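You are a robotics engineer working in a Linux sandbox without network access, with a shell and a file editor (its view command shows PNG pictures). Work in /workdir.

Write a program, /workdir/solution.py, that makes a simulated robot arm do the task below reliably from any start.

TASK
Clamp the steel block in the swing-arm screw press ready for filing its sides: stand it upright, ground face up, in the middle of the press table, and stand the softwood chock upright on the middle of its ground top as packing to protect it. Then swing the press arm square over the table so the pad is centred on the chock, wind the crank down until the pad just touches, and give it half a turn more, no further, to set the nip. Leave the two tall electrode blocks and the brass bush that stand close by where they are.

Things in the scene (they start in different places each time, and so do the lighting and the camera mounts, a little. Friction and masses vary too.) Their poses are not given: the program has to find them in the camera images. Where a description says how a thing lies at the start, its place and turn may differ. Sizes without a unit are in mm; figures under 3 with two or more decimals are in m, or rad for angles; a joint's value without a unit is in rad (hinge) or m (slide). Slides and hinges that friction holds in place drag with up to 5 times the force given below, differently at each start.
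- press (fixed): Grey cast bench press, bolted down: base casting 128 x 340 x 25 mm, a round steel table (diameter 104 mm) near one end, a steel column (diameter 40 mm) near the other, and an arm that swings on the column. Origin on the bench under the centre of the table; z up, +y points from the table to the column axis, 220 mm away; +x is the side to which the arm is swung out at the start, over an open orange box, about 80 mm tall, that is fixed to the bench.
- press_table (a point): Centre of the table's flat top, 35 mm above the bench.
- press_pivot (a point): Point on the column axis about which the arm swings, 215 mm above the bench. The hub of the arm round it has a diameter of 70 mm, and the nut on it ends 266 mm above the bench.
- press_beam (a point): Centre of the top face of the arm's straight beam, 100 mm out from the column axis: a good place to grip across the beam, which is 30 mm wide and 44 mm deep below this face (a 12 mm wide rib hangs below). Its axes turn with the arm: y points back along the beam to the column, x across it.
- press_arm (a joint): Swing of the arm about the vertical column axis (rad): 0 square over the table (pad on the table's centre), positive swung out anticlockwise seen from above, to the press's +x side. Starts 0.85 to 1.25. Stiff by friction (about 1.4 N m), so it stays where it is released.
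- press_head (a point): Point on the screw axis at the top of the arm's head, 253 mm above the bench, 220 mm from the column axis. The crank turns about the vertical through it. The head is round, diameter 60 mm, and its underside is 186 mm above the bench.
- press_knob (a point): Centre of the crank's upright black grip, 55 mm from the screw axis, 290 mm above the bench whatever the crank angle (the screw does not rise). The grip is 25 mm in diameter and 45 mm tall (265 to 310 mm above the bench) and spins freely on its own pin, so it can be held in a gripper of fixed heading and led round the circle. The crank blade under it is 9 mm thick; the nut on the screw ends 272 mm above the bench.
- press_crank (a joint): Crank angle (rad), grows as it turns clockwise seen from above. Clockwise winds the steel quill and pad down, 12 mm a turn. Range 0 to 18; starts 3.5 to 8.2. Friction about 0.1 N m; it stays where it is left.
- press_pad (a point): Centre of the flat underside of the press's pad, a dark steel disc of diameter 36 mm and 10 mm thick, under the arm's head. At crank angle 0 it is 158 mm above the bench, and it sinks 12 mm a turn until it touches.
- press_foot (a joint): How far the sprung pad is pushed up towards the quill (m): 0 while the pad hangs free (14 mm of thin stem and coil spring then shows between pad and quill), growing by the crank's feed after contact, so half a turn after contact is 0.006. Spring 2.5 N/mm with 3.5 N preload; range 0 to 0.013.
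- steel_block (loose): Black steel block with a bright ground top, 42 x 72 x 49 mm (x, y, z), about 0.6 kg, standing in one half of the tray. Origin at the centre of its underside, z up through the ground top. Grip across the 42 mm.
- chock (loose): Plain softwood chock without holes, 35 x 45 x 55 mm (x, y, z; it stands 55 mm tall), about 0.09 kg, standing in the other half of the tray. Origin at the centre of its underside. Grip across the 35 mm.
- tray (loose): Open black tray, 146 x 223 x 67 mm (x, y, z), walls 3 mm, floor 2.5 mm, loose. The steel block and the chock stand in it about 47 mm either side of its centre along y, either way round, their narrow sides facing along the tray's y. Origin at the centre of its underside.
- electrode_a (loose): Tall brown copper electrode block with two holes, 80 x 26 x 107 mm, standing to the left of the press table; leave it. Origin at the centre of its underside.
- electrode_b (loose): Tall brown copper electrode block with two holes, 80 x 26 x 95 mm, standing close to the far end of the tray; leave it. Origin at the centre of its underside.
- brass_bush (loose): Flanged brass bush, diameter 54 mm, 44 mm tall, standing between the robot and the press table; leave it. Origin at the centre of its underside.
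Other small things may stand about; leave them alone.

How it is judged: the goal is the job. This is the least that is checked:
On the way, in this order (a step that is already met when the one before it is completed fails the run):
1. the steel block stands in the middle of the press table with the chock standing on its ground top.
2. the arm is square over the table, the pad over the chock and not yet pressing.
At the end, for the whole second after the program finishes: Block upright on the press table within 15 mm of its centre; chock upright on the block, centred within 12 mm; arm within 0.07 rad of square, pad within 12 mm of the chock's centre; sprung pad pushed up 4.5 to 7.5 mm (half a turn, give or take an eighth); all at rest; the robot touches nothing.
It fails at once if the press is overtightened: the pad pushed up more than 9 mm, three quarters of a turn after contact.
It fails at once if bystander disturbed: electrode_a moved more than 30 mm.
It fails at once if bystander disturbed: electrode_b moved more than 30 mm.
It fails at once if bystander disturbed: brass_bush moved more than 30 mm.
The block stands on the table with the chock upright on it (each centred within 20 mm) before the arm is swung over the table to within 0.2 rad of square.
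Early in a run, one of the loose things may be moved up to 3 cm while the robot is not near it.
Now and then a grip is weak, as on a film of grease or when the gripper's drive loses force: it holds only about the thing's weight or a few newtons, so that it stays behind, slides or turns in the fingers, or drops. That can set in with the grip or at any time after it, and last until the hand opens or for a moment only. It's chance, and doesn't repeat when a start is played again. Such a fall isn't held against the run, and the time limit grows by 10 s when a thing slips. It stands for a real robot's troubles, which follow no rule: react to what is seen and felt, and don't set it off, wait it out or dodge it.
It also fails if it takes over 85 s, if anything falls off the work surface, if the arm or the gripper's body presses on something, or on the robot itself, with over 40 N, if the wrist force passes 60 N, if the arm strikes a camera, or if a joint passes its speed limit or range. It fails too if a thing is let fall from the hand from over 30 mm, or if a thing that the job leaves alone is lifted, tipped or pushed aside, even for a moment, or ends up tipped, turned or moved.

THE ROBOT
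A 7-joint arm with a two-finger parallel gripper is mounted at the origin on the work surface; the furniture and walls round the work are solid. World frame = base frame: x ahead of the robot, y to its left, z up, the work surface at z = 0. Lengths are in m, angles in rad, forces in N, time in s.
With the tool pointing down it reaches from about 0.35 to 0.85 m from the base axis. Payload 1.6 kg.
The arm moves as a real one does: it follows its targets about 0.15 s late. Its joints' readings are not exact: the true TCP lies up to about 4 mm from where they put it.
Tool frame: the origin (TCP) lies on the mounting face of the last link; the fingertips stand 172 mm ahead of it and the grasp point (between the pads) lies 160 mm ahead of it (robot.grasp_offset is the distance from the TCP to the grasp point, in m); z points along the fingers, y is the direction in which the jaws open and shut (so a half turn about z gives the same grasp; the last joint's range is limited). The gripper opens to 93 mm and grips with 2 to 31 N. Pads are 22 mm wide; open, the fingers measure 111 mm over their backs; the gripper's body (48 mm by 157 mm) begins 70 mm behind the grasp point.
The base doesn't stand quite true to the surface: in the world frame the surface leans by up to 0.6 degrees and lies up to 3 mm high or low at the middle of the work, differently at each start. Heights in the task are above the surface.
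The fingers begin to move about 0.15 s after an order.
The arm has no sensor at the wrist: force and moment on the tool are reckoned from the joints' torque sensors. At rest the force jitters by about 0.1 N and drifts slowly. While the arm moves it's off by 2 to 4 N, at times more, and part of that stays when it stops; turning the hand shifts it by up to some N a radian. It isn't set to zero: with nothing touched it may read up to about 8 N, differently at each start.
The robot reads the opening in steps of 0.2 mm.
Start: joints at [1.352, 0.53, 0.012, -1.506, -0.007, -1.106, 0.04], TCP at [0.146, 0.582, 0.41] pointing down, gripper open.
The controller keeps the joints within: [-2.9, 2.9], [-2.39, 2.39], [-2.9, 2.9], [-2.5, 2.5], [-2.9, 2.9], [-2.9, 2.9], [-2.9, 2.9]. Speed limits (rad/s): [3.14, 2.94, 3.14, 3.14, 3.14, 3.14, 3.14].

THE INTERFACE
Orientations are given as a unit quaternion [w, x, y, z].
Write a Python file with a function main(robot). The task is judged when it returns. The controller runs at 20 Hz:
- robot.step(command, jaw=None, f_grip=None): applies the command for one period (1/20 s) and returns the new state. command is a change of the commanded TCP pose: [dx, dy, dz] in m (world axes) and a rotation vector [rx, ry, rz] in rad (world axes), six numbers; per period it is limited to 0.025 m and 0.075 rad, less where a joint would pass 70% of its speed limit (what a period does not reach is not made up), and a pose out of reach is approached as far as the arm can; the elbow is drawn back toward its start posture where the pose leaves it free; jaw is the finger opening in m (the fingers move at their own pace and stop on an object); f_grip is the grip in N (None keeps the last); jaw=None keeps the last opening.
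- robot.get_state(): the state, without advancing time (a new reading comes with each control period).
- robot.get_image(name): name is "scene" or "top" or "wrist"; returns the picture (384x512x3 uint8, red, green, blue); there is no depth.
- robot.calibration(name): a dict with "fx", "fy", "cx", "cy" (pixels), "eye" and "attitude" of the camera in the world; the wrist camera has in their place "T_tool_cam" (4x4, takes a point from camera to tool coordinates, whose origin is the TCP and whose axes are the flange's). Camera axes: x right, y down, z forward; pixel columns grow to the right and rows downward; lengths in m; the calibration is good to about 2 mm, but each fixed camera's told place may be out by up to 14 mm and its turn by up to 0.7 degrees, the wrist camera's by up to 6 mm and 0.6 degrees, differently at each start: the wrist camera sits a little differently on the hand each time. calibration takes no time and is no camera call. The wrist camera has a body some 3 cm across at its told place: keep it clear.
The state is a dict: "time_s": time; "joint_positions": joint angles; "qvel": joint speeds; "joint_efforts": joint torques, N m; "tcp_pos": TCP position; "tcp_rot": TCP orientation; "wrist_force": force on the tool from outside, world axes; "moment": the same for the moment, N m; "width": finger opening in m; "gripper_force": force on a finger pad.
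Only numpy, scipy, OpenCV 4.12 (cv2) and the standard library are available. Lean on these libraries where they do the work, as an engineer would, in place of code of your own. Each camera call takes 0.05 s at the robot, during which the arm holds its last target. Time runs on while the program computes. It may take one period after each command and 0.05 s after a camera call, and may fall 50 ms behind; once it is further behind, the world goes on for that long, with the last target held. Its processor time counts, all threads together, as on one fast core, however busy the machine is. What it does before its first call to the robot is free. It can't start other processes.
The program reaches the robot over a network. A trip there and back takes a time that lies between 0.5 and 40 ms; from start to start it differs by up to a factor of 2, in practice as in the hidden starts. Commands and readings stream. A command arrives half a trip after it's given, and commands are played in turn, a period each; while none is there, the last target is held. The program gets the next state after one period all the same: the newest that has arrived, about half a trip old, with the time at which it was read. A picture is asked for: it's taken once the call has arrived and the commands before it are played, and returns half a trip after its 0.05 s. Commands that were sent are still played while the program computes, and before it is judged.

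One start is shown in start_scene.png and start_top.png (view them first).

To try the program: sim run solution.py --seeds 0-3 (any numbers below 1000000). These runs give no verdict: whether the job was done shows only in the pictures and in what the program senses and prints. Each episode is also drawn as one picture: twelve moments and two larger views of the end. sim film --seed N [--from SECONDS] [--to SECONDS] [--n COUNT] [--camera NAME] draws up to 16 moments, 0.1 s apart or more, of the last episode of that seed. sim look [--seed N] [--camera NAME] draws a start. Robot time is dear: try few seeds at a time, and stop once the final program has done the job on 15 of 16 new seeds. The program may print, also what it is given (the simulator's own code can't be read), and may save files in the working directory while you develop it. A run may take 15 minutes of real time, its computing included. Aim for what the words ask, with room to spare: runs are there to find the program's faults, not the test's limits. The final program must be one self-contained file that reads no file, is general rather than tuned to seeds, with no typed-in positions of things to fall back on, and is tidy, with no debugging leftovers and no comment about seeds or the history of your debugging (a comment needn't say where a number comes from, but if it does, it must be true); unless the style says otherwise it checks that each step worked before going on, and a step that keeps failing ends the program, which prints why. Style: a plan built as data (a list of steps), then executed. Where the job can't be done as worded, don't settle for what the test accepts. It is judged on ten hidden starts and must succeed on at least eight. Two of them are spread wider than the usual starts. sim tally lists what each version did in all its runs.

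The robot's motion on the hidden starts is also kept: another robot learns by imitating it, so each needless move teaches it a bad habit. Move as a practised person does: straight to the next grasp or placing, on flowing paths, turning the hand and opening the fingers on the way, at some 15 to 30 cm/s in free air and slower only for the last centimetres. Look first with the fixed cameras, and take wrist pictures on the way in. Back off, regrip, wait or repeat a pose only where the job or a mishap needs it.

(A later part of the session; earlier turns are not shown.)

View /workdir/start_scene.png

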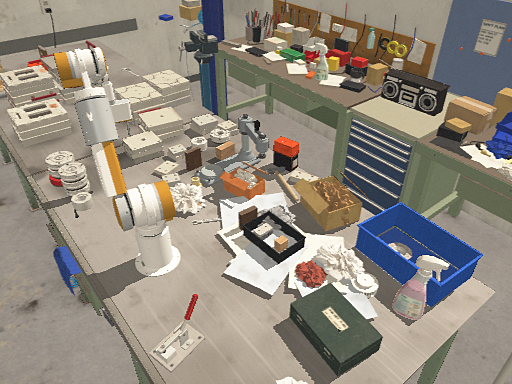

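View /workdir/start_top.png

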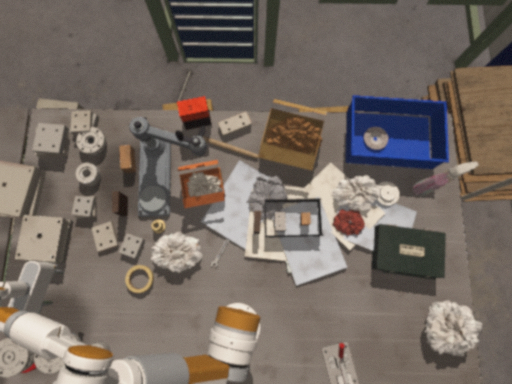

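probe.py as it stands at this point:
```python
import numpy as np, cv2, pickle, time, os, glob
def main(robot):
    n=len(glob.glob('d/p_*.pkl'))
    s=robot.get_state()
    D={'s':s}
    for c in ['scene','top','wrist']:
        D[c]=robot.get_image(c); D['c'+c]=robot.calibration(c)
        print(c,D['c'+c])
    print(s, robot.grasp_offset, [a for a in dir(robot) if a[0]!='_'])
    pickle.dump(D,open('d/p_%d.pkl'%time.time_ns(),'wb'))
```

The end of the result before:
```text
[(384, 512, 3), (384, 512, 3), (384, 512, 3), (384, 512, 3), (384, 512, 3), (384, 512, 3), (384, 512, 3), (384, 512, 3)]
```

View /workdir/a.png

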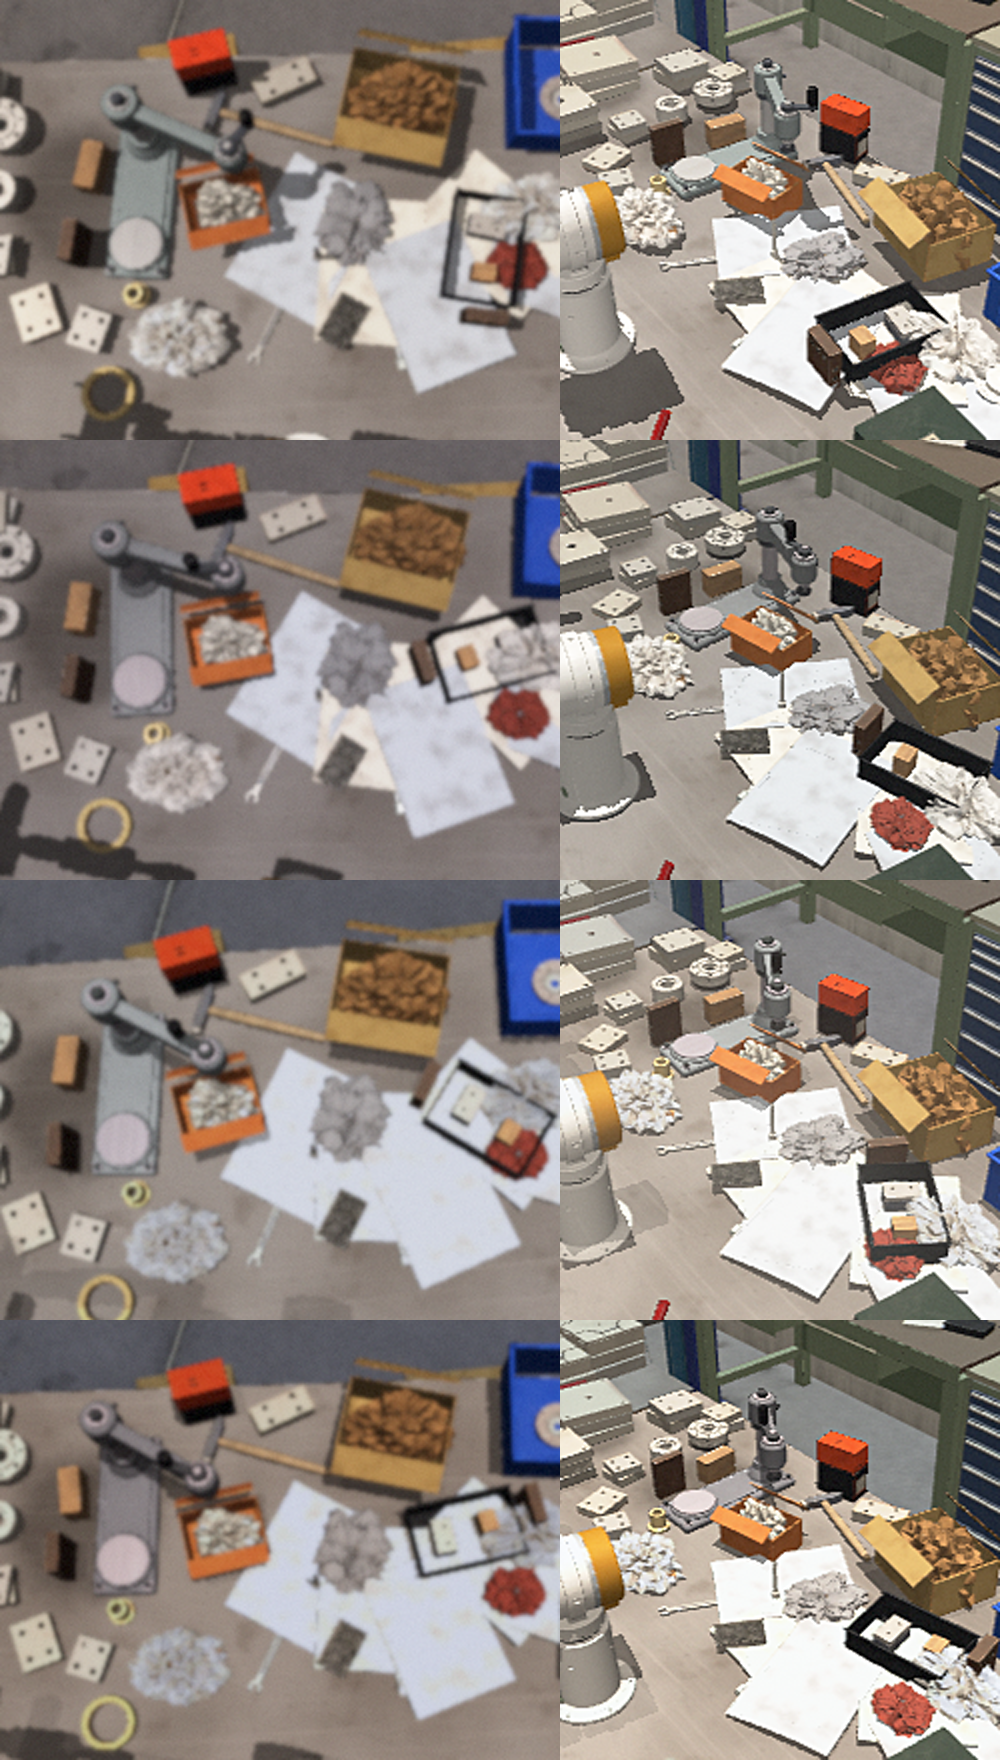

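```bash
cd /workdir; sed -i '/print/d' probe.py; time sim run probe.py --seeds 2-21 | grep -c ran; cat > lib0.py <<'E'
import pickle,glob,cv2,numpy as np
from scipy.spatial.transform import Rotation as Ro
def load(): return [pickle.load(open(f,'rb')) for f in sorted(glob.glob('d/p_*'))]
def proj(c,P):
    R=Ro.from_quat(c['attitude'],scalar_first=True).as_matrix()
    q=(P-c['eye'])@R
    return np.stack([c['fx']*q[...,0]/q[...,2]+c['cx'],c['fy']*q[...,1]/q[...,2]+c['cy']],-1)
def rect(img,c,z,x0=0.25,x1=0.9,y0=-0.6,y1=0.55,res=0.002):
    X,Y=np.meshgrid(np.arange(x1,x0,-res),np.arange(y1,y0,-res),indexing='ij')
    uv=proj(c,np.stack([X,Y,np.full_like(X,z)],-1)).astype(np.float32)
    return cv2.remap(img,uv[...,0],uv[...,1],cv2.INTER_CUBIC)
E
python3 -c "
from lib0 import *
D=load()
R=[rect(d['top'],d['ctop'],0.04) for d in D[:21]]
cv2.imwrite('a.png',np.vstack([np.hstack(R[i:i+3]) for i in range(0,12,3)])[...,::-1])
cv2.imwrite('b.png',np.vstack([np.hstack(R[i:i+3]) for i in range(12,21,3)])[...,::-1])
"
```

View /workdir/a.png

View /workdir/b.png

```text
20

real	1m34.201s
user	0m0.070s
sys	0m0.048s
```

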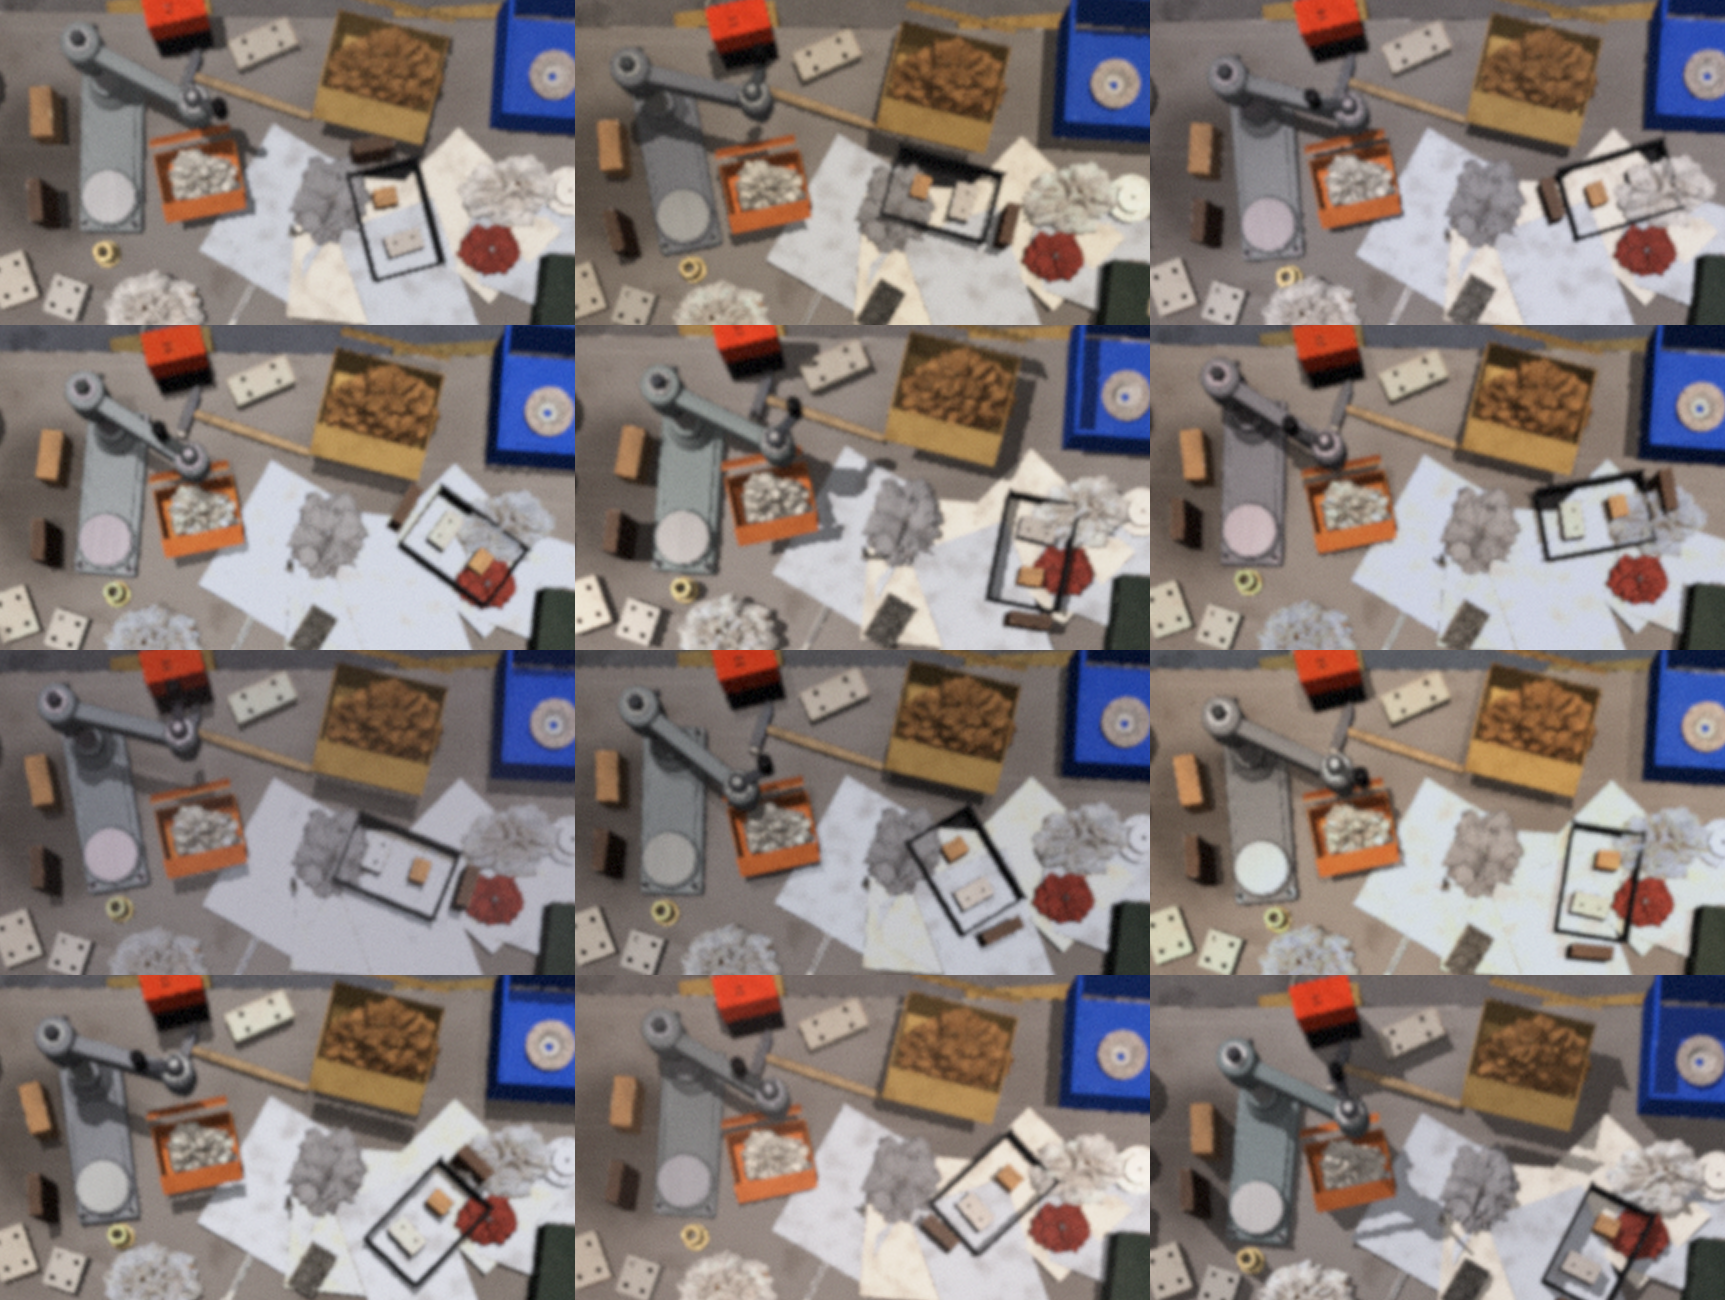

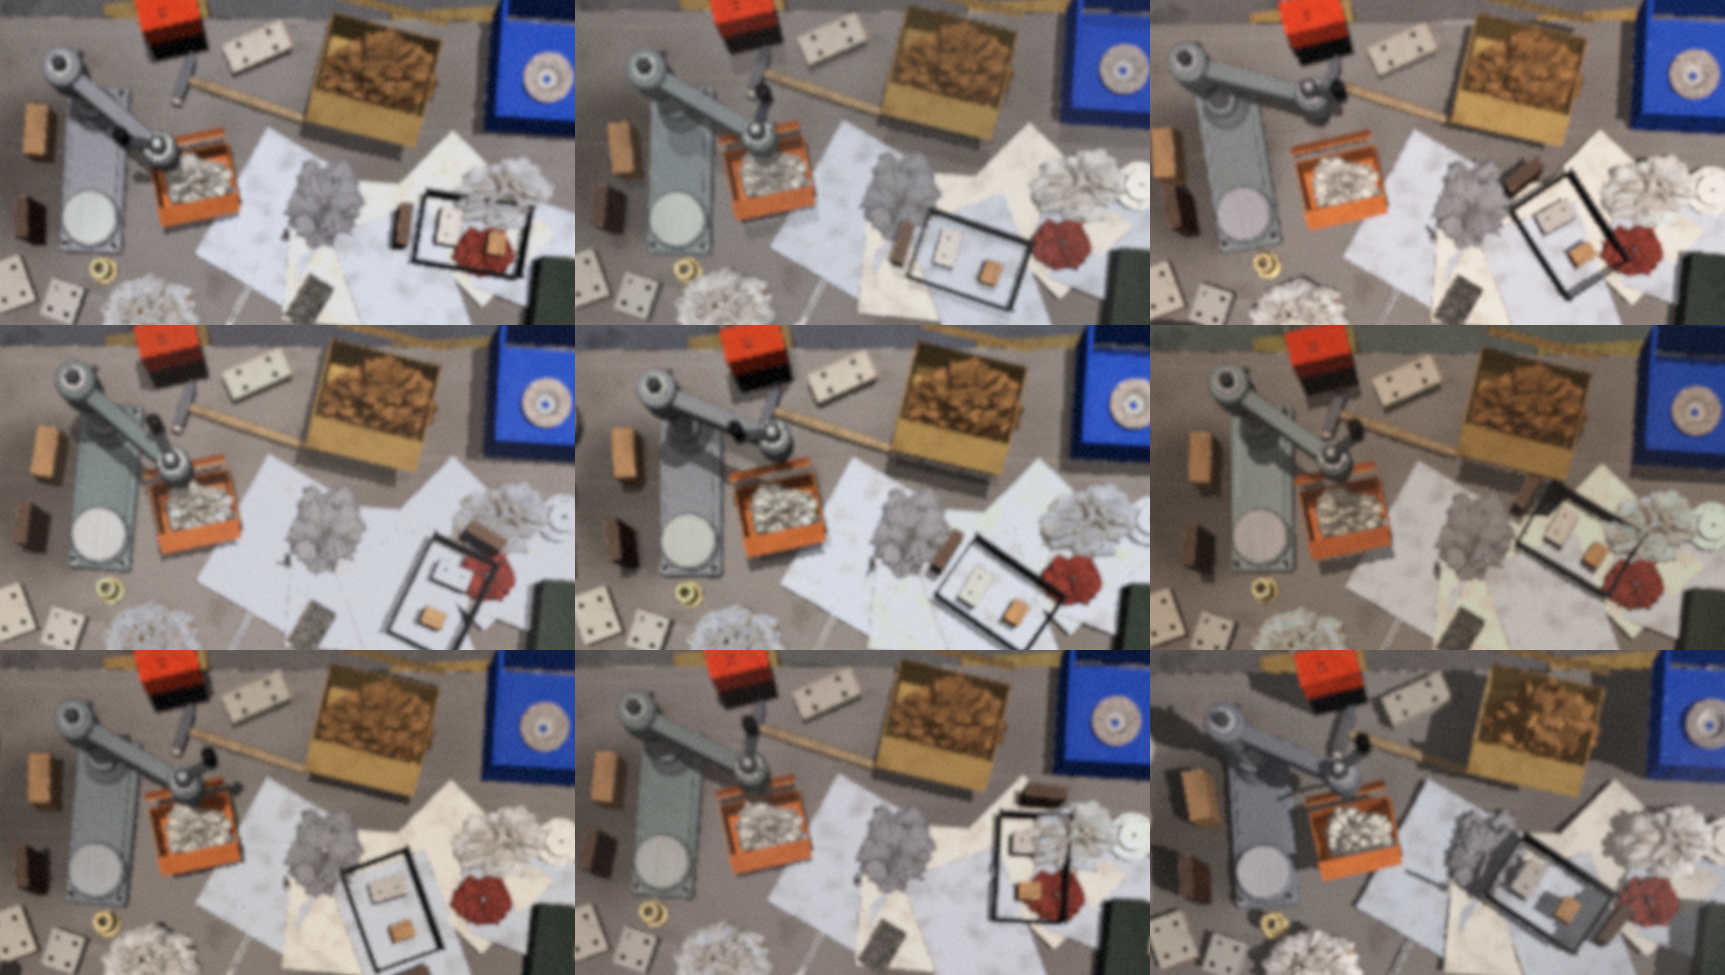

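```bash
cd /workdir; cat > probe2.py <<'E'
import numpy as np, cv2, pickle, time
from scipy.spatial.transform import Rotation as Ro
def Rd(yaw,tilt=0): return Ro.from_euler('z',yaw)*Ro.from_euler('x',np.pi)*Ro.from_euler('y',tilt)
def main(robot):
    s=robot.get_state(); L=[]; pics=[]
    D={'s':s}
    for c in ['scene','top','wrist']:
        D[c]=robot.get_image(c); D['c'+c]=robot.calibration(c)
    p=s['tcp_pos'].copy(); R=Ro.from_quat(s['tcp_rot'],scalar_first=True)
    def go(p1,R1,T,jaw=None,snap=()):
        nonlocal p,R
        p0=p.copy(); R0=R; w=(R1*R0.inv()).as_rotvec(); n=int(T*20)
        for i in range(1,n+9):
            u=min(1,i/n); u=u*u*(3-2*u)
            pn=p0+(np.array(p1)-p0)*u; Rn=Ro.from_rotvec(w*u)*R0
            s=robot.step(np.r_[pn-p,(Rn*R.inv()).as_rotvec()],jaw=jaw); p=pn;R=Rn
            L.append(dict(s,cmd=p.copy(),cq=R.as_quat(scalar_first=True)))
            if i in snap or i==n+8:
                im=robot.get_image('wrist'); pics.append((im,s,robot.get_state(),len(L)))
    go([0.42,0.36,0.56],Rd(0.6),1.8,snap=(24,))
    go([0.62,0.26,0.56],Rd(0.0),1.4,jaw=0.07)
    go([0.50,0.33,0.53],Rd(0.0),1.0,jaw=0.04)
    go([0.40,0.33,0.36],Rd(0.0,0.7),1.8,jaw=0.093)
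    go([0.33,0.22,0.28],Rd(0.0,1.0),1.4)
    go([0.45,-0.24,0.45],Rd(0.0),2.6)
    go([0.45,-0.24,0.30],Rd(0.2),1.2,snap=(12,))
    D['L']=L;D['pics']=pics
    pickle.dump(D,open('d/q_%d.pkl'%time.time_ns(),'wb'))
E
sim run probe2.py --seeds 0; python3 -c "
from lib0 import *
D=pickle.load(open(sorted(glob.glob('d/q_*'))[-1],'rb'))
I=[p[0] for p in D['pics']]
cv2.imwrite('a.png',np.vstack([np.hstack(I[i:i+3]) for i in range(0,9,3)])[...,::-1])
np.set_printoptions(precision=4,suppress=True,linewidth=200)
for p in D['pics']: print(p[1]['time_s'],p[2]['time_s'],D['L'][min(p[3],len(D['L'])-1)]['time_s'],p[2]['tcp_pos'],D['L'][p[3]-1]['cmd'],p[2]['joint_positions'],p[2]['wrist_force'],p[2]['width'])
for l in D['L'][:60]: print(round(l['time_s'],3),l['cmd'],l['tcp_pos'],l['wrist_force'],l['width'])
"
```

View /workdir/a.png

```text
seed 0: ran (16.05 s)
  peaks (forces smoothed over 0.04 s; joint_speed as a share of its limit): {'wrist_N': 1.12, 'joint_speed': 0.7}
seed 0 drawn, picture: /workdir/pics/film_23_0.png
1 run
1.375 1.4333 1.4833 [0.3305 0.4318 0.5112] [0.3489 0.4175 0.5211] [ 1.0562  0.3819 -0.1448 -1.4766  0.0554 -1.2869  0.0698] [ 4.6871  1.8672 -4.3528] 0.09317700000000001
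2.4333 2.4917 2.5417 [0.4199 0.3608 0.5604] [0.42 0.36 0.56] [ 0.8474  0.3799 -0.1502 -1.3487  0.0563 -1.416   0.0981] [ 5.3406  0.7332 -7.6309] 0.09317700000000001
4.2917 4.35 4.4 [0.6197 0.2606 0.5611] [0.62 0.26 0.56] [ 0.4679  0.6222 -0.0843 -0.949   0.0489 -1.5707  0.3986] [ 7.8587 -3.6963 -5.8418] 0.06993
5.75 5.8167 5.8667 [0.5004 0.3303 0.5298] [0.5  0.33 0.53] [ 0.6506  0.4639 -0.0525 -1.2913  0.0233 -1.3871  0.5994] [ 8.7744 -5.4065 -4.7333] 0.040068
8.0167 8.0833 8.1333 [0.4002 0.3295 0.3608] [0.4  0.33 0.36] [ 1.3415  0.6387 -0.7272 -1.9448 -0.4487 -0.202   1.249 ] [ 8.6542 -3.2911  0.4025] 0.092988
9.8833 9.95 10.0 [0.33   0.2201 0.2807] [0.33 0.22 0.28] [ 1.4922  0.9684 -0.9628 -2.317   0.1762  0.4987  0.8808] [ 5.2616 -6.0978  3.4467] 0.092988
12.95 13.0167 13.0667 [ 0.4395 -0.1957  0.4311] [ 0.45 -0.24  0.45] [-0.5293  0.2579  0.1802 -1.8652 -0.0146 -0.9416 -0.3409] [ 9.7435 -3.712  -4.0062] 0.092988
13.6167 13.6833 13.7333 [ 0.4399 -0.196   0.3706] [ 0.45  -0.24   0.375] [-0.4947  0.3396  0.1386 -1.937  -0.0067 -0.7914 -0.4329] [ 8.1646 -4.4285 -3.1275] 0.092988
14.6833 14.75 14.6833 [ 0.4395 -0.1959  0.2815] [ 0.45 -0.24  0.3 ] [-0.4608  0.4855  0.0954 -2.0152  0.0116 -0.5705 -0.5793] [ 7.6279 -4.0317 -4.1102] 0.092988
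0.225 [0.1465 0.5813 0.4102] [0.1459 0.5818 0.4098] [ 2.4969  2.3682 -3.9795] 0.09317700000000001
0.275 [0.1484 0.5798 0.4112] [0.1459 0.5818 0.4098] [ 2.4392  2.1714 -3.8403] 0.09317700000000001
0.325 [0.1513 0.5774 0.4128] [0.146  0.5817 0.41  ] [ 1.9459  1.7083 -3.7893] 0.09317700000000001
0.375 [0.1553 0.5742 0.415 ] [0.1466 0.5813 0.4106] [ 1.4904  2.5156 -4.0517] 0.09317700000000001
0.425 [0.1603 0.5702 0.4177] [0.1484 0.5798 0.4116] [ 1.1988  2.6437 -4.88  ] 0.09317700000000001
0.475 [0.1662 0.5654 0.4209] [0.1515 0.5773 0.4132] [ 0.8938  2.8879 -7.1251] 0.09317700000000001
0.525 [0.173  0.5599 0.4246] [0.1558 0.5739 0.4154] [ 0.4705  2.8256 -5.8257] 0.09317700000000001
0.575 [0.1805 0.5538 0.4288] [0.1611 0.5697 0.4182] [ 1.1772  4.6025 -7.5059] 0.09317700000000001
0.625 [0.1887 0.5472 0.4333] [0.1673 0.5647 0.4217] [ 1.7413  2.2649 -4.8666] 0.09317700000000001
0.675 [0.1976 0.54   0.4381] [0.1743 0.5591 0.4257] [ 0.4605  3.6788 -6.1394] 0.09317700000000001
0.725 [0.2071 0.5323 0.4433] [0.182  0.5529 0.43  ] [ 2.257   4.1709 -6.0662] 0.09317700000000001
0.775 [0.217  0.5243 0.4488] [0.1903 0.5462 0.4346] [ 0.2491  4.1754 -5.2729] 0.09317700000000001
0.825 [0.2273 0.5159 0.4544] [0.1993 0.539  0.4396] [ 2.3665  3.5969 -4.1617] 0.09317700000000001
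0.875 [0.238  0.5073 0.4603] [0.2087 0.5314 0.4448] [ 1.8341  3.4783 -4.4355] 0.09317700000000001
0.925 [0.249  0.4984 0.4663] [0.2187 0.5234 0.4502] [ 3.3795  2.7168 -5.7262] 0.09317700000000001
0.975 [0.2602 0.4893 0.4724] [0.229  0.515  0.4557] [ 3.0383  3.9167 -4.7716] 0.09317700000000001
1.025 [0.2716 0.4801 0.4787] [0.2396 0.5061 0.4612] [ 4.74    3.3687 -4.8619] 0.09317700000000001
1.075 [0.283  0.4709 0.4849] [0.2504 0.497  0.467 ] [ 2.3854  2.0412 -5.2469] 0.09317700000000001
1.125 [0.2944 0.4617 0.4912] [0.2615 0.4879 0.4731] [ 3.7558  3.0609 -5.1655] 0.09317700000000001
1.175 [0.3057 0.4525 0.4974] [0.2728 0.4788 0.4794] [ 3.8485  2.4854 -4.6519] 0.09317700000000001
1.225 [0.3169 0.4434 0.5035] [0.2841 0.4696 0.4857] [ 4.702   0.9473 -5.3168] 0.09317700000000001
1.275 [0.3279 0.4345 0.5095] [0.2954 0.4604 0.4919] [ 3.8429  1.7792 -2.8299] 0.09317700000000001
1.325 [0.3386 0.4259 0.5154] [0.3067 0.4512 0.4981] [ 3.5562  1.9339 -4.3169] 0.09317700000000001
1.375 [0.3489 0.4175 0.5211] [0.3178 0.4421 0.5042] [ 3.7714  2.0859 -7.0269] 0.09317700000000001
1.483 [0.3589 0.4095 0.5265] [0.34   0.4241 0.5164] [ 5.3114  0.3195 -5.2424] 0.09317700000000001
1.533 [0.3683 0.4018 0.5317] [0.3468 0.4185 0.5201] [ 3.5923  1.2966 -4.2686] 0.09317700000000001
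1.583 [0.3772 0.3947 0.5365] [0.3528 0.4136 0.5234] [ 5.0547  2.364  -5.1737] 0.09317700000000001
1.633 [0.3854 0.388  0.541 ] [0.36   0.408  0.5272] [ 5.8984  1.3142 -5.2574] 0.09317700000000001
1.683 [0.3929 0.3819 0.5452] [0.3683 0.4015 0.5318] [ 4.2235  1.9364 -5.2828] 0.09317700000000001
1.733 [0.3997 0.3764 0.5489] [0.3768 0.3946 0.5366] [ 6.5376  1.4376 -6.083 ] 0.09317700000000001
1.783 [0.4056 0.3716 0.5521] [0.385  0.3878 0.5413] [ 5.4033  1.2136 -4.1811] 0.09317700000000001
1.833 [0.4106 0.3676 0.5548] [0.3924 0.3815 0.5457] [ 6.0945  0.9782 -4.8467] 0.09317700000000001
1.883 [0.4146 0.3644 0.557 ] [0.3991 0.376  0.5494] [ 6.1575  0.9536 -6.063 ] 0.09317700000000001
1.933 [0.4176 0.362  0.5587] [0.405  0.3714 0.5526] [ 6.868   1.0132 -4.9768] 0.09317700000000001
1.983 [0.4194 0.3605 0.5597] [0.41   0.3675 0.5551] [ 7.4968  1.731  -5.6573] 0.09317700000000001
2.033 [0.42 0.36 0.56] [0.414  0.3643 0.5571] [ 6.2129  1.7241 -6.1446] 0.09317700000000001
2.083 [0.42 0.36 0.56] [0.417  0.3621 0.5584] [ 5.5687  0.304  -6.1216] 0.09317700000000001
2.133 [0.42 0.36 0.56] [0.4187 0.3609 0.5591] [ 5.6401  1.0092 -7.3986] 0.09317700000000001
2.183 [0.42 0.36 0.56] [0.4195 0.3605 0.5594] [ 5.775   1.3892 -7.0528] 0.09317700000000001
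2.233 [0.42 0.36 0.56] [0.4197 0.3606 0.5593] [ 5.1113  1.5498 -7.2635] 0.09317700000000001
2.283 [0.42 0.36 0.56] [0.4197 0.3608 0.5593] [ 4.8605  1.6327 -6.9357] 0.09317700000000001
2.333 [0.42 0.36 0.56] [0.4198 0.361  0.5595] [ 5.2383  1.5174 -7.0819] 0.09317700000000001
2.383 [0.42 0.36 0.56] [0.4198 0.361  0.5599] [ 5.0317  1.1586 -7.6722] 0.09317700000000001
2.433 [0.42 0.36 0.56] [0.4199 0.3609 0.5602] [ 4.9933  1.0504 -7.128 ] 0.09317700000000001
2.542 [0.4207 0.3596 0.56  ] [0.4198 0.3606 0.5605] [ 5.3385  0.8318 -7.3533] 0.09317700000000001
2.592 [0.4229 0.3585 0.56  ] [0.4199 0.3605 0.5604] [ 5.6942  1.0824 -7.2808] 0.09317700000000001
2.642 [0.4264 0.3568 0.56  ] [0.4203 0.3601 0.5604] [ 6.345   0.9485 -6.8474] 0.09317700000000001
2.692 [0.4311 0.3545 0.56  ] [0.4213 0.3593 0.5603] [ 5.1524  0.5836 -6.7195] 0.08826300000000001
2.742 [0.4369 0.3516 0.56  ] [0.4234 0.3579 0.5604] [ 4.7979  0.4827 -6.5628] 0.077868
2.792 [0.4436 0.3482 0.56  ] [0.4269 0.3561 0.5607] [ 5.086   0.8885 -5.0743] 0.07276500000000001
2.842 [0.4513 0.3444 0.56  ] [0.4317 0.3538 0.5609] [ 5.0434 -0.6686 -5.1055] 0.07087500000000001
2.892 [0.4597 0.3402 0.56  ] [0.4377 0.3511 0.5609] [ 6.1574  0.1261 -4.5413] 0.07030800000000001
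2.942 [0.4687 0.3356 0.56  ] [0.4445 0.348  0.5607] [ 7.6132  0.8368 -3.6495] 0.070119
2.992 [0.4783 0.3308 0.56  ] [0.4524 0.3443 0.5605] [ 5.5979  0.7629 -5.5172] 0.070119
3.042 [0.4883 0.3258 0.56  ] [0.461  0.3401 0.5603] [ 7.4526  1.5328 -4.3907] 0.06993
3.092 [0.4987 0.3206 0.56  ] [0.4702 0.3354 0.5601] [ 6.1429 -0.0639 -5.1992] 0.06993
3.142 [0.5093 0.3153 0.56  ] [0.4798 0.3306 0.56  ] [ 5.5932 -3.6286 -5.179 ] 0.06993
3.192 [0.52 0.31 0.56] [0.4898 0.3256 0.56  ] [ 6.4803 -1.7135 -4.3094] 0.06993
3.242 [0.5307 0.3047 0.56  ] [0.5001 0.3204 0.5599] [ 6.857  -1.5956 -3.691 ] 0.06993
3.292 [0.5413 0.2994 0.56  ] [0.5106 0.3151 0.5599] [ 6.127  -1.3485 -4.7509] 0.06993
```

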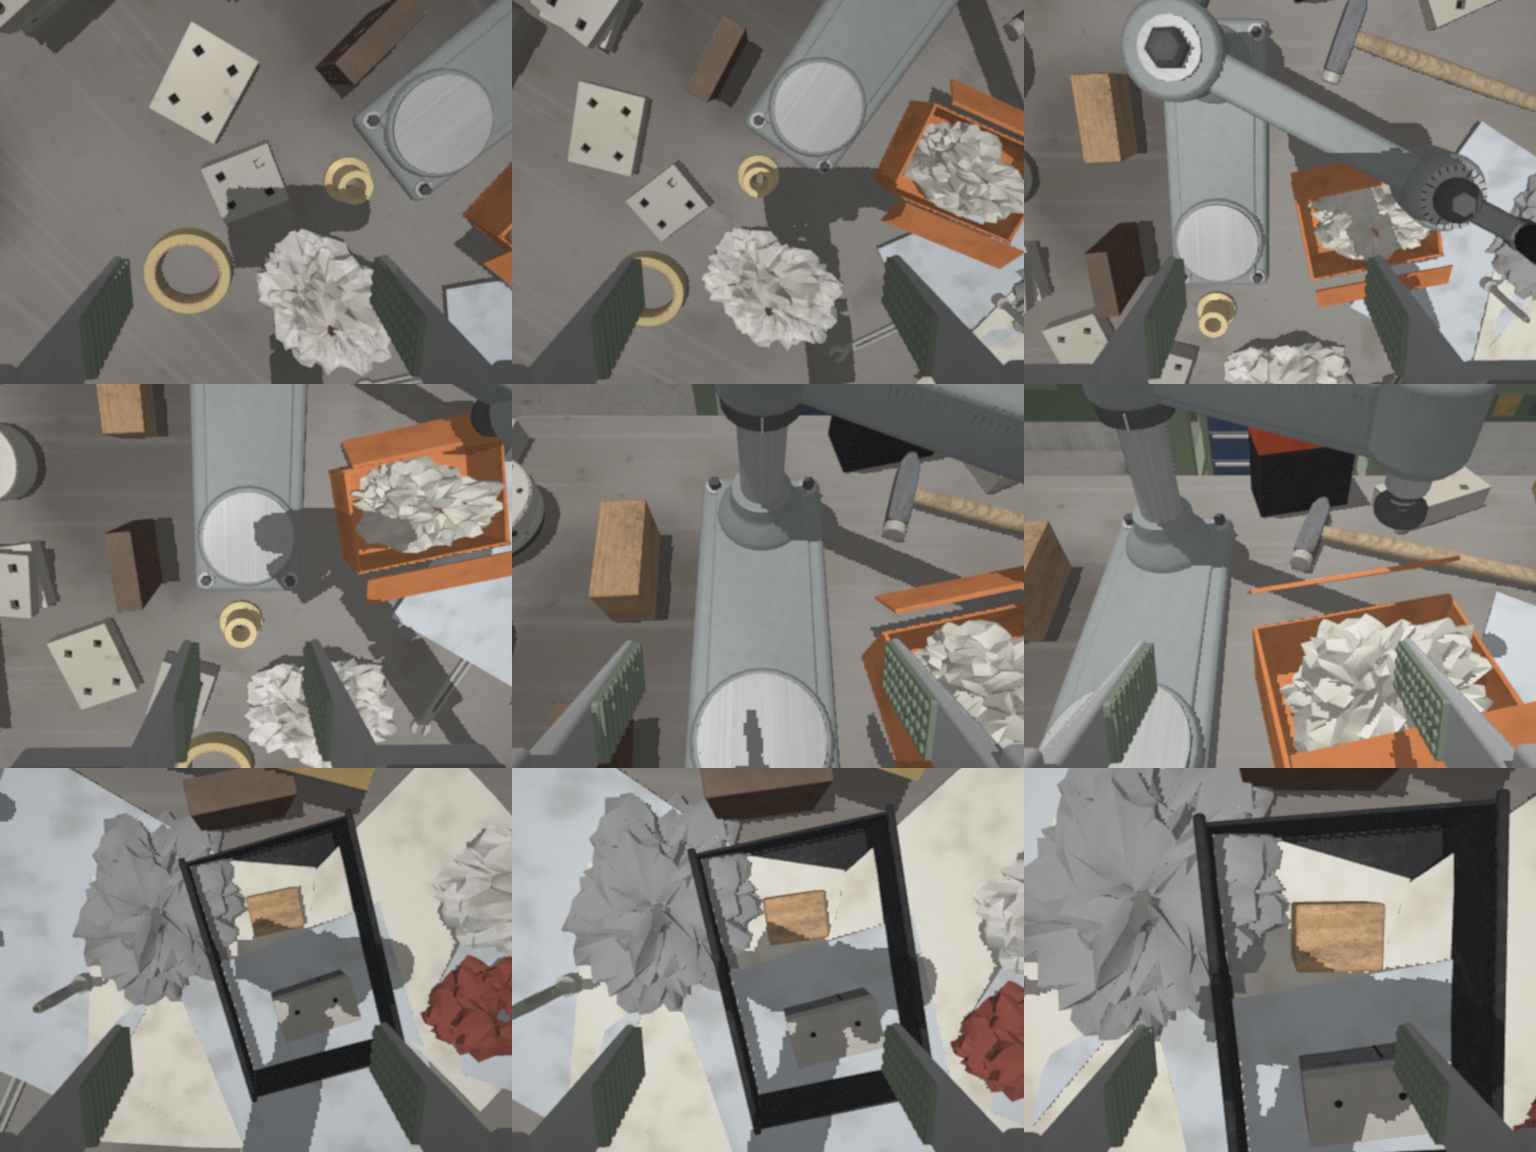

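```bash
cd /workdir; python3 -c "
from lib0 import *
D=pickle.load(open(sorted(glob.glob('d/q_*'))[-1],'rb'))
I=[p[0] for p in D['pics']]
z=lambda a,f:cv2.resize(a,None,fx=f,fy=f,interpolation=cv2.INTER_CUBIC)
cv2.imwrite('a.png',z(I[2],3)[...,::-1])
cv2.imwrite('b.png',np.vstack([z(I[k][234:],3) for k in (1,3,8)])[...,::-1])
"
```

View /workdir/a.png

View /workdir/b.png

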